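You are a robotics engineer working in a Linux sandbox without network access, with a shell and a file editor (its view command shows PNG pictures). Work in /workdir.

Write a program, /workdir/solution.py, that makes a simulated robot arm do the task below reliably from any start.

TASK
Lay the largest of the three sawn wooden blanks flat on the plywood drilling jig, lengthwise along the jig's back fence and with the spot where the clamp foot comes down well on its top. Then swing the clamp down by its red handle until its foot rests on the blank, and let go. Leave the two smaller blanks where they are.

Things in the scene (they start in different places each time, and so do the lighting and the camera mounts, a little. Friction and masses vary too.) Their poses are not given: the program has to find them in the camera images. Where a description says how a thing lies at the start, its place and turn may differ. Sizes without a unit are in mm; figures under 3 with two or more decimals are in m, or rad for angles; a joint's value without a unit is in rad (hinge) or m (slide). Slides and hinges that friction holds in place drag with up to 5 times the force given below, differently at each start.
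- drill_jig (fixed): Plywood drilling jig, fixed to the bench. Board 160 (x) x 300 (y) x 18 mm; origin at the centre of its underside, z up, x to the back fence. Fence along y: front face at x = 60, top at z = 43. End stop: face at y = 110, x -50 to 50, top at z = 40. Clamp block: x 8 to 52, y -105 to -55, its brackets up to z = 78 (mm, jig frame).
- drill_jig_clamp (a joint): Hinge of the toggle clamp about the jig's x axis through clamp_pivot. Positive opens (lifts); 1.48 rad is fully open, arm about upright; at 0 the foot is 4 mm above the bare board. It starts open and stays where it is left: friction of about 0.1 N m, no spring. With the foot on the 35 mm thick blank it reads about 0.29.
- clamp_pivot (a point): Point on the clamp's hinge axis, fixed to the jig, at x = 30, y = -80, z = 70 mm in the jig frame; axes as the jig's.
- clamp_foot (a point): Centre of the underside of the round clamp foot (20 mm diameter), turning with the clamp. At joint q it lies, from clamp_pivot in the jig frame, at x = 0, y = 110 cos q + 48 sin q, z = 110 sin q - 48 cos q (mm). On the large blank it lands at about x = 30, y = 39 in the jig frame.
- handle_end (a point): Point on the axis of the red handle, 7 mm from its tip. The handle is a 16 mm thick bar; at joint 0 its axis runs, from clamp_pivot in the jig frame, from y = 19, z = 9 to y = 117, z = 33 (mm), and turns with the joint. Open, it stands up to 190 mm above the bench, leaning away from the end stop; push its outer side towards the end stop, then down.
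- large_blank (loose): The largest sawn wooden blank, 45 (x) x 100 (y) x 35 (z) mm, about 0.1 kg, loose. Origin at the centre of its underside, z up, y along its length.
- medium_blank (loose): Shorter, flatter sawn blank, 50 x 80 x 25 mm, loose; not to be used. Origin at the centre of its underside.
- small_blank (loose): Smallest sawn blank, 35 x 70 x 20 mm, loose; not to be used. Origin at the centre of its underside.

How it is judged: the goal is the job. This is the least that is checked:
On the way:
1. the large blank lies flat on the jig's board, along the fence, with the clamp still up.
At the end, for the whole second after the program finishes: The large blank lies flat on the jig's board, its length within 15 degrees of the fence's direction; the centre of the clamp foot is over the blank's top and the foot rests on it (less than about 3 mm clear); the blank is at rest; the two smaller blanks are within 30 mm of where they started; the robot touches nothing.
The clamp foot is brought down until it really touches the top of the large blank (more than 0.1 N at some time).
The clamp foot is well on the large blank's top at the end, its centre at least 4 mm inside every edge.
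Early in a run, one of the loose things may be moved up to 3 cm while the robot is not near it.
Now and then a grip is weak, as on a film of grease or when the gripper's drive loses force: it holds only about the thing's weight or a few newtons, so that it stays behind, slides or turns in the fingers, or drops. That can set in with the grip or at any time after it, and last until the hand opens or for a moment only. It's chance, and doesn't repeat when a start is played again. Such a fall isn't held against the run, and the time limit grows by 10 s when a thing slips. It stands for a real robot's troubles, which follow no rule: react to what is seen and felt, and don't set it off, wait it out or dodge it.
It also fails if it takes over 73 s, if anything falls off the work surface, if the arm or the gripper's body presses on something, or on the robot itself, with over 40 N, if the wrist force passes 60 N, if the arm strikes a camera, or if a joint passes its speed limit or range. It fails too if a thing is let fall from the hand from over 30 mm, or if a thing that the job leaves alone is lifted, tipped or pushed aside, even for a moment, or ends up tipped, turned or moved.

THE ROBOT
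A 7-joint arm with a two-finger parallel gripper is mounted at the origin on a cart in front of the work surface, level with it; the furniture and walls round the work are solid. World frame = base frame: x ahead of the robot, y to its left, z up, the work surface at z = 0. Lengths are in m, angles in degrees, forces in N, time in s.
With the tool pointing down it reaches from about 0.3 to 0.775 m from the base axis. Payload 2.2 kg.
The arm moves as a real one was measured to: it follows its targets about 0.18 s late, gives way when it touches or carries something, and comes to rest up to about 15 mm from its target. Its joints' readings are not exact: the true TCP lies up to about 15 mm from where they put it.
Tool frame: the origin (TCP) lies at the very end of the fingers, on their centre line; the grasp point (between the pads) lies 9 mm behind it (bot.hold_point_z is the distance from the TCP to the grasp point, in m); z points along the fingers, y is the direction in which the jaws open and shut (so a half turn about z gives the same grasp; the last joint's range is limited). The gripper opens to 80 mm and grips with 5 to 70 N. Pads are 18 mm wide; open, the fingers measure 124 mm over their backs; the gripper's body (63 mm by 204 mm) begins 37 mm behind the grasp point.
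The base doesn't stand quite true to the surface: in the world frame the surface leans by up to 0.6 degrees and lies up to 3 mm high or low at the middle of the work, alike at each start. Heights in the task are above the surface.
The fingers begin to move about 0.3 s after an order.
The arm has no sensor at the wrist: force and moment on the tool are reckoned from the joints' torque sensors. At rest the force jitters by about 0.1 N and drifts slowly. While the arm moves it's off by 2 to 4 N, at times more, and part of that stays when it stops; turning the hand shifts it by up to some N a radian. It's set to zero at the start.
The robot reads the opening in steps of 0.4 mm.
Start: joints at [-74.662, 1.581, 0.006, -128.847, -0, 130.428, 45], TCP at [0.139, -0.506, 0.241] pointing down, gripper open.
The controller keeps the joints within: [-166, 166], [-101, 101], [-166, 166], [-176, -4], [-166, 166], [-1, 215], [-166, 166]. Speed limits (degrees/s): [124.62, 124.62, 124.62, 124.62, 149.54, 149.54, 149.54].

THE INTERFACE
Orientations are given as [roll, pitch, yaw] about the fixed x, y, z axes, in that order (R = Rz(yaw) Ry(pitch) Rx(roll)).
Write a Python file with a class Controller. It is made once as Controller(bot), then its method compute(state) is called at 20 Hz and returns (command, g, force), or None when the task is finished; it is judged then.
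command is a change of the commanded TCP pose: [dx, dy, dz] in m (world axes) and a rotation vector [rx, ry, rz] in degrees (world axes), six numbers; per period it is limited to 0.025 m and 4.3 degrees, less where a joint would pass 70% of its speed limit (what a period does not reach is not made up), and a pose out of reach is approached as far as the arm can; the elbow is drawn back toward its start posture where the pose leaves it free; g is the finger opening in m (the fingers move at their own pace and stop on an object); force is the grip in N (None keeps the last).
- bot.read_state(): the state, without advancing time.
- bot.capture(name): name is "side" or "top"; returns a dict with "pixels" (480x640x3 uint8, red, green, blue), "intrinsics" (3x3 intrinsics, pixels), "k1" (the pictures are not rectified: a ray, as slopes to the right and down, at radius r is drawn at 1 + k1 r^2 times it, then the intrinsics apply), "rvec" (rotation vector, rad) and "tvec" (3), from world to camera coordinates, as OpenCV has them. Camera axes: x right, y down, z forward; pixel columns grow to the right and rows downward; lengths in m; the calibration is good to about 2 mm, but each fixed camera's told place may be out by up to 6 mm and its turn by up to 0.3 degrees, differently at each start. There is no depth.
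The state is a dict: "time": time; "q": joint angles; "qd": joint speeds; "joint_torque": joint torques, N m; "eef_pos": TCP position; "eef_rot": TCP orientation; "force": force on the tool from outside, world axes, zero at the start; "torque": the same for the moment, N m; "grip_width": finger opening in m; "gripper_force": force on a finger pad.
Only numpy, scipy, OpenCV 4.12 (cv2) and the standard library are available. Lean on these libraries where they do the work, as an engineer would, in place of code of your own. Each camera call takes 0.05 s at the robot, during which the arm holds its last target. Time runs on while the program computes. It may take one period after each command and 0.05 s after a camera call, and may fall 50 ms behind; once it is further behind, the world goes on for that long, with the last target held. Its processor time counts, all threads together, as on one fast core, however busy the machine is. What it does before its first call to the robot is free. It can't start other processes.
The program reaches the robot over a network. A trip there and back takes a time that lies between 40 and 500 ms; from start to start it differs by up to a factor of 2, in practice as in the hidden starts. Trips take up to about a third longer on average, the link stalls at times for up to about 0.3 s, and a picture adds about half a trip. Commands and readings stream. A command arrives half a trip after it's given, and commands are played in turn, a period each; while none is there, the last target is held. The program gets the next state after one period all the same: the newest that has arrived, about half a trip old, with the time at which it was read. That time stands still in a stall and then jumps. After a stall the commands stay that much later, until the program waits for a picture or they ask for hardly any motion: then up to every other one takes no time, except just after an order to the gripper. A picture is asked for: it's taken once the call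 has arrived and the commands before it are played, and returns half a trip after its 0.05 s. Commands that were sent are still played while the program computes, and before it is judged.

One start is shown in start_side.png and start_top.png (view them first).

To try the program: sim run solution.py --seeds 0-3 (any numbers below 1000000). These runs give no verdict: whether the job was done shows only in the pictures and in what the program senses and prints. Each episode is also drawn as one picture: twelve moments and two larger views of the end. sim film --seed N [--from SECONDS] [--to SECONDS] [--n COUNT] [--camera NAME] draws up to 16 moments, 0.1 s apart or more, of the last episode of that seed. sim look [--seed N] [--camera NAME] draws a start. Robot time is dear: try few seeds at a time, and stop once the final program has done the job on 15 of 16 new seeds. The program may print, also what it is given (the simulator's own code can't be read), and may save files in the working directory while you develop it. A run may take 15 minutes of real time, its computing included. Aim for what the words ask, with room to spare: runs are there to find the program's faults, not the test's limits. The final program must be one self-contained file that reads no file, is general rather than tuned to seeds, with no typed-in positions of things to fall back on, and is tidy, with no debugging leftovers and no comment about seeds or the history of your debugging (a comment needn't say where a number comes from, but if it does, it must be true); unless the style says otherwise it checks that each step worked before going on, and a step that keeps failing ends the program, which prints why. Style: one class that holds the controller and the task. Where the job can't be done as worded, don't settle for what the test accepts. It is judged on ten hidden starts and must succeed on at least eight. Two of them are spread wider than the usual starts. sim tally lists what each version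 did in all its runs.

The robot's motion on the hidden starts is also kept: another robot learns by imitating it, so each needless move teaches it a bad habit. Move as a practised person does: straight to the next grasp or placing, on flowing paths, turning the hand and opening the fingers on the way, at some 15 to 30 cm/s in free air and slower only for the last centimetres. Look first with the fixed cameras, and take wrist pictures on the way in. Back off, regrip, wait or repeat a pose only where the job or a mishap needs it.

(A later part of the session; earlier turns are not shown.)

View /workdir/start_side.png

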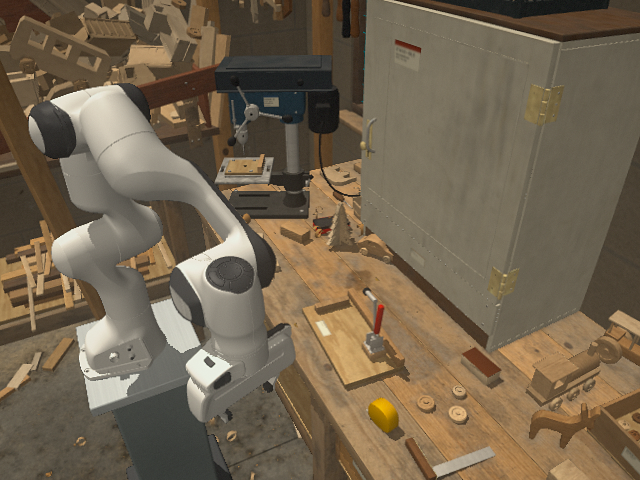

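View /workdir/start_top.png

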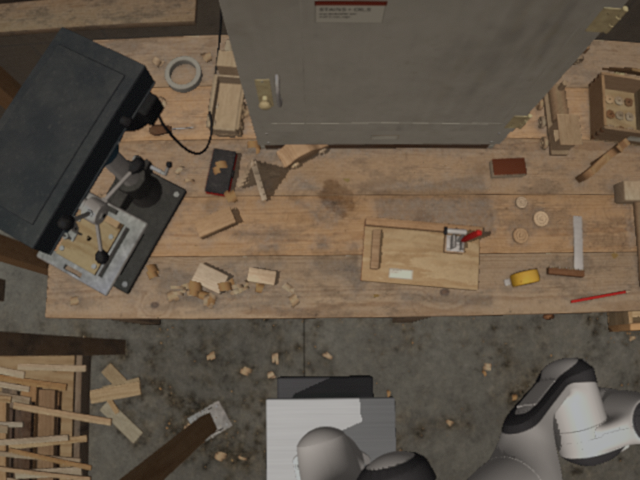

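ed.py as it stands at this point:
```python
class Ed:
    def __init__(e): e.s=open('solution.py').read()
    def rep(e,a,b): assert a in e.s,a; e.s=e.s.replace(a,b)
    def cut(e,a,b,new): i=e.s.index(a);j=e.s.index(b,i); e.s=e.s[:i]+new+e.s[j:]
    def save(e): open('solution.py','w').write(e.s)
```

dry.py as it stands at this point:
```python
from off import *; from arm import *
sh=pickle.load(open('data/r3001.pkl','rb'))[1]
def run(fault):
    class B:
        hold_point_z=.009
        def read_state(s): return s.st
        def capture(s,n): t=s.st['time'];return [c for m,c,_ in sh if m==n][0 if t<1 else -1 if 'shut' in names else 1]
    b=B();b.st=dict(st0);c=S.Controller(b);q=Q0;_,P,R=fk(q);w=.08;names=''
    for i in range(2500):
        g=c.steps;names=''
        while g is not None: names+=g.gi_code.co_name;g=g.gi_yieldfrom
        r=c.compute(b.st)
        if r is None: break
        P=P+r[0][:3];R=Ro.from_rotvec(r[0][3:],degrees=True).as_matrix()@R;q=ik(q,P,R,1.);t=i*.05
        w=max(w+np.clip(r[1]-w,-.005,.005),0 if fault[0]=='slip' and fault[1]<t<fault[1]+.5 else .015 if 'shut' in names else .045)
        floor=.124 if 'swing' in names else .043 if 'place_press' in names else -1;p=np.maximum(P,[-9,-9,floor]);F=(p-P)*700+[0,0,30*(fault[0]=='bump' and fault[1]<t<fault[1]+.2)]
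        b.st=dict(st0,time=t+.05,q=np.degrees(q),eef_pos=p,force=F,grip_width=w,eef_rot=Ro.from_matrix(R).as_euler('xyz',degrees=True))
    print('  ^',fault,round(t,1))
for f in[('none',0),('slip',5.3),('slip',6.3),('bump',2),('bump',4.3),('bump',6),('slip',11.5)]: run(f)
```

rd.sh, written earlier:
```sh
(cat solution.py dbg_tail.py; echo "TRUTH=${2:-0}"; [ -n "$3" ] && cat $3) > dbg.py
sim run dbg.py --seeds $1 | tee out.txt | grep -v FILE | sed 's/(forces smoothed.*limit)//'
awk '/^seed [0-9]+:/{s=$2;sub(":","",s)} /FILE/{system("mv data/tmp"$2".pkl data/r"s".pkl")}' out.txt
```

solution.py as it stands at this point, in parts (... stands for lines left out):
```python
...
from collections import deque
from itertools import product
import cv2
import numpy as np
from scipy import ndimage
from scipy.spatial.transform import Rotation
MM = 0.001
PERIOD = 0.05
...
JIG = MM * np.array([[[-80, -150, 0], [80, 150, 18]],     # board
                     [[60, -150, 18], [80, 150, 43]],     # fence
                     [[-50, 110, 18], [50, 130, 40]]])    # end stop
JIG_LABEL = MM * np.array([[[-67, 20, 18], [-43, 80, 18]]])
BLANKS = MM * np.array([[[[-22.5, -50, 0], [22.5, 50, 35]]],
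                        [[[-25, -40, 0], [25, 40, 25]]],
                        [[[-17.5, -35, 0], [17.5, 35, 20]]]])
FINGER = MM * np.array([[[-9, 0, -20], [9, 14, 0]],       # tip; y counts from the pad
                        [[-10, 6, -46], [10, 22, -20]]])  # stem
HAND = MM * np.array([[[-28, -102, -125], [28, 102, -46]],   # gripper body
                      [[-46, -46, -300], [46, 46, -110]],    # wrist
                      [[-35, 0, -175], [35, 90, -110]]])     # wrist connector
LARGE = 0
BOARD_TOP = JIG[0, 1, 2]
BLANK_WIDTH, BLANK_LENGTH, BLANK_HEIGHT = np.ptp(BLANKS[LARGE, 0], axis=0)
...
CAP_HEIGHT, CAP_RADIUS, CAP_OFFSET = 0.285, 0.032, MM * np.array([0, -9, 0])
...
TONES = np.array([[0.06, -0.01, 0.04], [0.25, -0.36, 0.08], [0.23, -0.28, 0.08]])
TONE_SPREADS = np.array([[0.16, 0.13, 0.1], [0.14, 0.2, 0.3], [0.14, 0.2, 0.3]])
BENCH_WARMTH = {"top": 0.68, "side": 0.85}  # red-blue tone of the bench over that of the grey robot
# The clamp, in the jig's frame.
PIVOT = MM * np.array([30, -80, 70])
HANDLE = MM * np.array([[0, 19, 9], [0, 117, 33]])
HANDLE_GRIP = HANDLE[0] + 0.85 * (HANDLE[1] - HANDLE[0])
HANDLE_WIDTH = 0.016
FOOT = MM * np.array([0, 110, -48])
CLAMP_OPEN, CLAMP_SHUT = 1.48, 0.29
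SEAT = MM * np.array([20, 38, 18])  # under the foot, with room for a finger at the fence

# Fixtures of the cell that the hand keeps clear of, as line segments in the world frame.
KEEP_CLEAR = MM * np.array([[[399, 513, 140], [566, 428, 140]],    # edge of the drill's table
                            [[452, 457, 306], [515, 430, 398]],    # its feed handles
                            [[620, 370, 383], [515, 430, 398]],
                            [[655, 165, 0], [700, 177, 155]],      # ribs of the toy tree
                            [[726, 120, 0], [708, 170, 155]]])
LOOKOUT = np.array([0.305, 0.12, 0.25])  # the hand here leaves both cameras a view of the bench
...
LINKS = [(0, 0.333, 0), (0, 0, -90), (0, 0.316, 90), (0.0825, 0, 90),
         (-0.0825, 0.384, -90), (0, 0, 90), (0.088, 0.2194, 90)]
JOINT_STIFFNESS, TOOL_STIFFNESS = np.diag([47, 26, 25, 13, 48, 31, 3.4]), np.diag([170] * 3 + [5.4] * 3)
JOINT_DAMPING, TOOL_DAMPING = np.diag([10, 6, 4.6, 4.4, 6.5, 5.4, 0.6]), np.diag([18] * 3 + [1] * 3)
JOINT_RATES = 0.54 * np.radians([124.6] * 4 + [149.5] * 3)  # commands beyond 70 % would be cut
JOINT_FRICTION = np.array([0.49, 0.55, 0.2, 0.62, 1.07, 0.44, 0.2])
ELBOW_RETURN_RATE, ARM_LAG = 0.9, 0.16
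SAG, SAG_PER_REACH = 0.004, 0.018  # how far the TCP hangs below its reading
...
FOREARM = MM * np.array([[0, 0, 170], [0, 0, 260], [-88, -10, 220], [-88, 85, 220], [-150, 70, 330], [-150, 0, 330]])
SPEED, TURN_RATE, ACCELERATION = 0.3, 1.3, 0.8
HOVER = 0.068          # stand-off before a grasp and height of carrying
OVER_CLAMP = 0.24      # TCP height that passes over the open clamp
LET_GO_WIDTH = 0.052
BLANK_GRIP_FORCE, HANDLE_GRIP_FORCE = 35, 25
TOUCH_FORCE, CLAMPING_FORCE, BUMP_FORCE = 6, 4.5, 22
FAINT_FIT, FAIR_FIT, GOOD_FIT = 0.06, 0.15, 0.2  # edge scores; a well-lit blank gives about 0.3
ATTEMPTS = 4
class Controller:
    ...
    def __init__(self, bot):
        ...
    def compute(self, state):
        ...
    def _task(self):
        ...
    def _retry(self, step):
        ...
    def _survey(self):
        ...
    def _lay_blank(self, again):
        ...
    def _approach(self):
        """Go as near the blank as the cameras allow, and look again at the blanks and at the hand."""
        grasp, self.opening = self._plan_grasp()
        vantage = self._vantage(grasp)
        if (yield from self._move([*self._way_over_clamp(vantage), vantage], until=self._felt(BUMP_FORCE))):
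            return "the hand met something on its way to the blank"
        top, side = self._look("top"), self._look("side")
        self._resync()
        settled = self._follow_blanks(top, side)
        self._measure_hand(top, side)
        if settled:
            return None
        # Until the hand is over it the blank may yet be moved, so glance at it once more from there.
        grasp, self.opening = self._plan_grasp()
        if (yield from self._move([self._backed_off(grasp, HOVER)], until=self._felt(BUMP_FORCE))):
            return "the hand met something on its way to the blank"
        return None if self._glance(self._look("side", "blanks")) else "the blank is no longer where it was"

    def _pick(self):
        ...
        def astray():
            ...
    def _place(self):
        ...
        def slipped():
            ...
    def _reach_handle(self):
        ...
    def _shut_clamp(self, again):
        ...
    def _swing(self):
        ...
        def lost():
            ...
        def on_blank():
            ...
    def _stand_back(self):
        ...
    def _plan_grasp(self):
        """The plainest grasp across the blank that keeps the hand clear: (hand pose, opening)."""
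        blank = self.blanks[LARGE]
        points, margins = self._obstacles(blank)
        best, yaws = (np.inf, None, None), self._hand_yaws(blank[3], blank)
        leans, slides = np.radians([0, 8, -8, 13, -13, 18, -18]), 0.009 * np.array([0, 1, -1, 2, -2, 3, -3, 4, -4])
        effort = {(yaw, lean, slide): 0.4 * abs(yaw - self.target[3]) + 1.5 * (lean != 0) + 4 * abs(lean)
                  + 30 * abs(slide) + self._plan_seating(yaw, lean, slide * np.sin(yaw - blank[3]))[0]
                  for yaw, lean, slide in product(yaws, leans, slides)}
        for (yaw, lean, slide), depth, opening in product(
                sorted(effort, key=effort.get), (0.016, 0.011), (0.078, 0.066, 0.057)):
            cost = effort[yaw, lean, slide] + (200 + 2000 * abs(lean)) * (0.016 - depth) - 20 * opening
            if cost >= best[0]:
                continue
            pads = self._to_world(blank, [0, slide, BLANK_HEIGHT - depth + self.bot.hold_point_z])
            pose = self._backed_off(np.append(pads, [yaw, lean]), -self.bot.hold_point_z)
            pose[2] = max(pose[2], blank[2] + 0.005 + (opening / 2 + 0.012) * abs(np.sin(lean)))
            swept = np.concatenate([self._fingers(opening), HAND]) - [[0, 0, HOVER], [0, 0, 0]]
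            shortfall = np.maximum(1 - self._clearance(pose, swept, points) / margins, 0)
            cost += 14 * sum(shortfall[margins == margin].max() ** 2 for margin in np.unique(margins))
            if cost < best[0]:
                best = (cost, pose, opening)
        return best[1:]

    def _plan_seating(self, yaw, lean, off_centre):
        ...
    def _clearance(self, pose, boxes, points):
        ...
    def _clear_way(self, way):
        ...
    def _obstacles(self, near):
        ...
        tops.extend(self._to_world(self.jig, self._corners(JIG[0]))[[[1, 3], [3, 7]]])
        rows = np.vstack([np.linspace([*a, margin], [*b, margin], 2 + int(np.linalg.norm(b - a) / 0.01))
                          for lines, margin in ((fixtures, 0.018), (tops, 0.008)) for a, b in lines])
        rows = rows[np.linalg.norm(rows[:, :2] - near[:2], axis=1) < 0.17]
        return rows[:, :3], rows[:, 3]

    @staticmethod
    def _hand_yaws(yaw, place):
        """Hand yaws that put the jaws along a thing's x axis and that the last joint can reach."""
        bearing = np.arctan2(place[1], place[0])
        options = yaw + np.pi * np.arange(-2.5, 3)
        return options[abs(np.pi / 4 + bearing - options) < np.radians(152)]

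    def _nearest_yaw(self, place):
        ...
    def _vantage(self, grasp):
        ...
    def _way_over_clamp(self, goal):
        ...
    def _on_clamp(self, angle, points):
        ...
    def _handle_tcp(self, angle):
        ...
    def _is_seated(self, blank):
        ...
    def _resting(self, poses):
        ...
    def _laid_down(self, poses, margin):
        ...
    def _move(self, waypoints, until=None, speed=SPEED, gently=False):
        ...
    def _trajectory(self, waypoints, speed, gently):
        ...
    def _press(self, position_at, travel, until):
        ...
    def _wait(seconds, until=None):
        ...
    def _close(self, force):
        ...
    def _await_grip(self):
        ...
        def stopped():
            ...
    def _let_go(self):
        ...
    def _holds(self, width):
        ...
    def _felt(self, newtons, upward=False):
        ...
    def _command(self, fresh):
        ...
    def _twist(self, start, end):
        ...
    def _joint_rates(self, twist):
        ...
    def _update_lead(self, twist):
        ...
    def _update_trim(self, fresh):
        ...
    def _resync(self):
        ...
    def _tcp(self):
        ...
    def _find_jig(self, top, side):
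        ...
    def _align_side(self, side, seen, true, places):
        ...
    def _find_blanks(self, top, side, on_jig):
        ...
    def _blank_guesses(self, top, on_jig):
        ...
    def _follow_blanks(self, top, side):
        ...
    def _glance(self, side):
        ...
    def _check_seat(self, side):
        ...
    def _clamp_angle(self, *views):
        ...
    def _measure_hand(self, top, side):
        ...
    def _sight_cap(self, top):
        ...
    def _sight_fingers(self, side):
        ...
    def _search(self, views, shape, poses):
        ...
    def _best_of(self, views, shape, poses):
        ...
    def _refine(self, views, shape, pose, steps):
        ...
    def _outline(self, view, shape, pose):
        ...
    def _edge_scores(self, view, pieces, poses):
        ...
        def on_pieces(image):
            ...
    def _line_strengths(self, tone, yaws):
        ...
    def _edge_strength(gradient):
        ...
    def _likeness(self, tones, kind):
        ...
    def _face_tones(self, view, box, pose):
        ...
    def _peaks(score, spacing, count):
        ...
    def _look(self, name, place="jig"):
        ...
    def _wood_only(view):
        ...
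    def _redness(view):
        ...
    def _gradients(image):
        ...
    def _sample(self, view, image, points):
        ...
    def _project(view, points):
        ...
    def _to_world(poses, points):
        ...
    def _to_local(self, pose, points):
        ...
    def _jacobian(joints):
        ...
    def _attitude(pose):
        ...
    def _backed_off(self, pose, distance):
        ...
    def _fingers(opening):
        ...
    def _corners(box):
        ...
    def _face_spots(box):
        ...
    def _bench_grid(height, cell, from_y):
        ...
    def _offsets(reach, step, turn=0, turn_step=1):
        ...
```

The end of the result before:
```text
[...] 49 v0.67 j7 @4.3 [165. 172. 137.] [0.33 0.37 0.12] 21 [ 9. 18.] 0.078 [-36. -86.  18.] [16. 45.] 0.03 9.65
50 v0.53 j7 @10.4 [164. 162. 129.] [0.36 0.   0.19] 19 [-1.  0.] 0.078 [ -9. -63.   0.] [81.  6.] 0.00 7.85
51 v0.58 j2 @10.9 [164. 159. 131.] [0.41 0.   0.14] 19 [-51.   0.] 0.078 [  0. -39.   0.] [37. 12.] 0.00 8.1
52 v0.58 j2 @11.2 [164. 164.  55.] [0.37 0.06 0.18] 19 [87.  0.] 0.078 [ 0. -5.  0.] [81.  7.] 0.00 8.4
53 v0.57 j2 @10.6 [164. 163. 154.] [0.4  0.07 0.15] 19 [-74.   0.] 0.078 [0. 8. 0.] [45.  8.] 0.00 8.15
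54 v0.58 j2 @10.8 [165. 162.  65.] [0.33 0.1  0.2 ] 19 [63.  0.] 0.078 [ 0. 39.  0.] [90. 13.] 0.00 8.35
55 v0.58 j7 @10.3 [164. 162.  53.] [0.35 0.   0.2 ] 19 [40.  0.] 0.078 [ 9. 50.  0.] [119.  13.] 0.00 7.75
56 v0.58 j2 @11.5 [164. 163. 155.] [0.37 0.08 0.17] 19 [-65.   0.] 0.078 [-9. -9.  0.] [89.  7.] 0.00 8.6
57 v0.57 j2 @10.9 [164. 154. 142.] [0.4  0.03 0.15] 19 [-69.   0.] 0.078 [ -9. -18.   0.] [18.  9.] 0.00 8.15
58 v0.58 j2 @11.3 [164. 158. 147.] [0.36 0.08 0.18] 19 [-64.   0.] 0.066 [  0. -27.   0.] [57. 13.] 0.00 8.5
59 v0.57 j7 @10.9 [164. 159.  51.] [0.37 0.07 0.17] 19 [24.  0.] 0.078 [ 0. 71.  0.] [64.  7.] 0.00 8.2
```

```bash
cd /workdir; python3 - <<'E'
from ed import Ed
e=Ed()
e.rep("best, yaws = (np.inf, None, None), self._hand_yaws(blank[3], blank)","best = (np.inf, None, None)")
e.rep("for yaw, lean, slide in product(yaws, leans, slides)}","for lean, slide in product(leans, slides)\n                  for yaw in self._hand_yaws(blank[3], blank, spare=0.22 + 0.7 * abs(lean))}")
e.rep("def _hand_yaws(yaw, place):","def _hand_yaws(yaw, place, spare=0):")
e.rep("< np.radians(152)]","< np.radians(150) - spare]")
e.save()
E
OMP_NUM_THREADS=1 python3 jt.py | grep -E '^(0|7|22|25|53|56) ';OMP_NUM_THREADS=1 python3 dry.py | grep -c Done && bash rd.sh 49,39,20,22 1
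```

```text
0 v0.67 j6 @4.3 [164. 187. 154.] [0.36 0.36 0.12] 21 [-35.  18.] 0.078 [  0. -63.  18.] [16.  7.] 0.01 9.05
7 v0.55 j7 @8.2 [165. 175. 130.] [0.44 0.02 0.12] 21 [-68.  18.] 0.078 [ 27. 157.   0.] [15. 34.] 0.06 9.4
22 v0.60 j5 @12.8 [168. 182.  72.] [0.3  0.2  0.19] 21 [127. -18.] 0.078 [ -0. -23. -18.] [12.  7.] 0.01 9.6
25 v0.55 j2 @11.7 [164. 156.  68.] [0.35 0.17 0.16] 19 [108.   0.] 0.078 [  0. -13.   0.] [34.  9.] 0.00 9.0
53 v0.57 j2 @10.8 [164. 163.  80.] [0.37 0.09 0.17] 19 [106.   0.] 0.078 [0. 8. 0.] [45.  8.] 0.00 8.4
56 v0.57 j2 @11.9 [164. 163.  82.] [0.37 0.08 0.17] 19 [115.   0.] 0.078 [ 9. -9.  0.] [89.  7.] 0.00 9.0
7
seed 49: ran (21.27 s, 0.65 s of it while the program computed)
  peaks : {'wrist_N': 12.09, 'joint_speed': 0.53}
  printed:
    angle 1.43
    grasp [438.5 384.1  19.2] [ 8.5 13. ] 0.078
    follow True ['0.27', '0.34'] [[0, 21, 0], [1, 0, 2], [1, 0, 1]] cap/fing True True
    hand [-3.2  2.8 -4.6] trip 0.13
    grasp [438.4 406.2  20.8] [ 8.4 18. ] 0.078
    letgo 10.9 [23.5 76.2 40.7] he [-3.2  2.8 -4.6] F [-1.1  1.4  5.5] 0.048633
    letgo 15.7 [ 31.6   7.2 117.2] he [-1.4  3.2 -4.6] F [-2.  -3.9 11.2] 0.01508
    angle 0.29
    end 17.1667
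    truth 0.27 [22.9 37.3 18. ] 0.0
    truth 0.31 [21.7 39.1 18. ] -1.5
    Done: the large blank is clamped.
seed 39: ran (21.42 s, 0.57 s of it while the program computed)
  peaks : {'wrist_N': 15.44, 'joint_speed': 0.54}
  printed:
    angle 1.46
    grasp [467.8 251.4  19. ] [2.5 0. ] 0.078
    follow False ['0.33', '0.35'] [[0, 1, 0], [0, 1, 0], [0, 0, -1]] cap/fing True True
    hand [-2.1  3.1 -9. ] trip 0.13
    grasp [467.8 251.9  19. ] [2.4 0. ] 0.078
    grasp [467.7 222.4  19. ] [3.2 0. ] 0.078
    letgo 11.1 [19.9 76.4 38.2] he [-2.1  3.1 -9. ] F [-0.   1.4  4.2] 0.04524
    letgo 16.3 [ 32.1  11.9 115.8] he [-1.2  3.2 -9. ] F [-3.8 -2.1 11.3] 0.01508
    angle 0.26
    end 17.7417
    truth 0.22 [18.  45.8 18. ] -3.1
    truth 0.31 [16.5 43.4 18. ] -4.6
    Done: the large blank is clamped.
seed 20: ran (20.49 s, 0.56 s of it while the program computed)
  peaks : {'wrist_N': 19.38, 'joint_speed': 0.56}
  printed:
    angle 1.31
    grasp [456.  213.2  19. ] [2.8 0. ] 0.078
    follow True ['0.31', '0.11'] [[-1, -23, 0], [1, 0, 0], [1, 1, 2]] cap/fing True True
    hand [ -3.8   2.  -10.7] trip 0.18
    grasp [473.4 190.8  19. ] [2.8 0. ] 0.078
    letgo 10.0 [19.5 53.9 38.8] he [ -3.8   2.  -10.7] F [-0.   2.4  5.9] 0.044863
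    letgo 15.0 [ 32.5  10.2 115.4] he [ -3.6   2.  -10.7] F [-1.8 -0.1 16. ] 0.01508
    angle 0.27
    end 16.5167
    truth 0.24 [17.5 50.6 18. ] 0.8
    truth 0.16 [15.1 48.7 18. ] 0.0
    Done: the large blank is clamped.
seed 22: ran (22.96 s, 0.57 s of it while the program computed)
  peaks : {'wrist_N': 16.11, 'joint_speed': 0.49}
  printed:
    angle 1.37
    grasp [412.4 403.2  20.8] [126. -18.] 0.078
    follow False ['0.32', '0.35'] [[-1, 0, 0], [1, 1, 1], [1, 1, -1]] cap/fing True True
    hand [-5.9  3.3 -9.1] trip 0.15
    grasp [411.7 403.2  20.8] [126. -18.] 0.078
    grasp [434.4 385.5  20.8] [123.7 -18. ] 0.078
    letgo 12.1 [23.1 46.8 40.6] he [-5.9  3.3 -9.1] F [-1.1 -1.6  3.5] 0.046748
    letgo 17.3 [ 32.1  10.2 115.4] he [-3.5  3.9 -9.1] F [-4.2 -0.4 13. ] 0.01508
    angle 0.30
    end 18.7917
    truth 0.24 [23.2 50.9 18. ] 2.3
    truth 0.25 [24.4 48.5 18. ] 3.8
    Done: the large blank is clamped.
seed 20 drawn, picture: /workdir/pics/film_38_20.png
seed 22 drawn, picture: /workdir/pics/film_38_22.png
seed 39 drawn, picture: /workdir/pics/film_38_39.png
seed 49 drawn, picture: /workdir/pics/film_38_49.png
4 run
```

```bash
cd /workdir; python3 - <<'E'
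from ed import Ed
e=Ed()
e.rep("[20, 38, 18]","[21.5, 38, 18]")
e.rep("        if (yield from self._move([*self._way_over_clamp(vantage), vantage], until","        via = [self._backed_off(self.target, 0.04)] if self.target[2] < 0.08 else self._way_over_clamp(vantage)\n        if (yield from self._move([*via, vantage], until")
e.save()
E
cat > inj.py <<'E'
_B2=Controller
class Controller(_B2):
    left=None
    def compute(s,st):
        r=super().compute(st)
        if r is None: return r
        nm=s.log[-1][-1]; p=s._to_local(s.jig,s.target[:3])
        if s.left is None and {0:'_place' in nm,1:'_place' in nm and p[1]<.215,2:'_swing' in nm and p[1]>-.06}[MODE]: s.left=10
        if s.left: s.left-=1; return r[0],.024 if MODE==2 else .0475,r[2]
        return r
E
for m in "0 10" "1 11" "1 13" "2 12"; do set -- $m; (echo MODE=$1; cat inj.py) > inj2.py; bash rd.sh $2 0 inj2.py; done
```

```text
seed 10: ran (25.51 s, 1.03 s of it while the program computed)
  peaks : {'wrist_N': 15.21, 'joint_speed': 0.55}
  printed:
    angle 1.33
    grasp [459.  299.5  19. ] [-26.8   0. ] 0.078
    follow False ['0.21', '0.22'] [[-1, 1, 0], [1, 1, 1], [-1, -1, 1]] cap/fing True True
    hand [-4.8  7.5 -7.7] trip 0.17
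    grasp [457.6 300.2  19. ] [-26.8   0. ] 0.078
    grasp [465.6 279.5  19. ] [-26.8   0. ] 0.078
    9.0 s: the blank slipped out of the fingers
    angle 1.33
    grasp [461.9 273.   19. ] [-26.   0.] 0.078
    letgo 17.6 [21.5 51.3 40.2] he [-4.8  7.5 -7.7] F [-2.9  0.1  6.1] 0.044863
    letgo 22.7 [ 31.6   9.6 116.2] he [-2.9  7.4 -7.7] F [-1.6 -4.7 10.9] 0.01508
    angle 0.27
    end 24.1583
    Done: the large blank is clamped.
seed 10 drawn, picture: /workdir/pics/film_39_10.png
1 run
seed 11: ran (25.68 s, 1.04 s of it while the program computed)
  peaks : {'wrist_N': 14.73, 'joint_speed': 0.49}
  printed:
    angle 1.45
    grasp [532.3 289.6  19. ] [30.  0.] 0.078
    follow True ['0.24', '0.23'] [[-9, 26, 0], [0, 0, 0], [-1, -1, 5]] cap/fing True True
    hand [-10.    5.4  -8.3] trip 0.24
    grasp [523.6 315.6  19. ] [30.  0.] 0.078
    9.9 s: the blank slipped out of the fingers
    angle 1.45
    grasp [584.9 -38.7  41.5] [70.1  0. ] 0.078
    letgo 17.8 [21.6 48.  55.7] he [-10.    5.4  -8.3] F [ 1.1 -0.9  5.9] 0.04524
    letgo 22.8 [ 32.3   7.9 116.8] he [-9.   5.2 -8.3] F [-2.2 -3.7 11.6] 0.01508
    angle 0.29
    end 24.325
    Done: the large blank is clamped.
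seed 11 drawn, picture: /workdir/pics/film_40_11.png
1 run
seed 13: ran (30.63 s, 1.06 s of it while the program computed)
  peaks : {'wrist_N': 16.08, 'joint_speed': 0.56}
  printed:
    angle 1.45
    grasp [452.5 208.2  19. ] [66.  0.] 0.078
    follow True ['0.28', '0.35'] [[-7, -27, -2], [0, 0, 0], [1, 0, 1]] cap/fing True True
    hand [-0.2  9.1 -4.6] trip 0.17
    grasp [445.2 180.9  19. ] [64.4  0. ] 0.078
    7.0 s: the blank slipped out of the fingers
    grasp [445.2 180.9  19. ] [64.4  0. ] 0.078
    follow False ['0.29', '0.35'] [[0, 0, -1], [0, 0, 0], [-1, 0, 0]] cap/fing True True
    hand [ 1.3 15.  -8.8] trip 0.19
    grasp [445.2 180.9  19. ] [63.6  0. ] 0.078
    grasp [445.2 180.9  19. ] [63.6  0. ] 0.078
    13.8 s: the blank slipped out of the fingers
    angle 1.45
    grasp [531.3 113.7  19. ] [36.8  0. ] 0.066
    letgo 22.5 [20.8 74.3 37.8] he [ 1.3 15.  -8.8] F [-0.2  0.7  4.2] 0.04524
    letgo 27.7 [ 32.    2.9 121.4] he [ 1.7 15.  -8.8] F [-2.6 -4.7  9.9] 0.014703
    angle 0.28
    end 29.275
    Done: the large blank is clamped.
seed 13 drawn, picture: /workdir/pics/film_41_13.png
1 run
seed 12: ran (22.12 s, 0.6 s of it while the program computed)
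  peaks : {'wrist_N': 13.98, 'joint_speed': 0.45}
  printed:
    angle 1.47
    grasp [547.3 229.7  19. ] [95.2  0. ] 0.078
    follow True ['0.24', '0.27'] [[-12, 9, 1], [1, 0, -3], [1, 0, 0]] cap/fing True True
    hand [-4.5 10.2 -6.8] trip 0.18
    grasp [535.3 238.4  19. ] [95.9  0. ] 0.078
    letgo 9.6 [21.  36.5 37.8] he [-4.5 10.2 -6.8] F [-0.2 -2.7  6.9] 0.044863
    letgo 14.0 [ 30.2  16.3 113.1] he [-3.4 10.1 -6.8] F [0.3 4.5 4.5] 0.010556
    angle 1.07
    15.6 s: the handle slipped out of the fingers
    letgo 19.3 [ 31.1   8.6 114.7] he [-3.9 10.2 -6.8] F [-2.6 -6.1  9.9] 0.01508
    angle 0.27
    end 20.775
    Done: the large blank is clamped.
seed 12 drawn, picture: /workdir/pics/film_42_12.png
1 run
```

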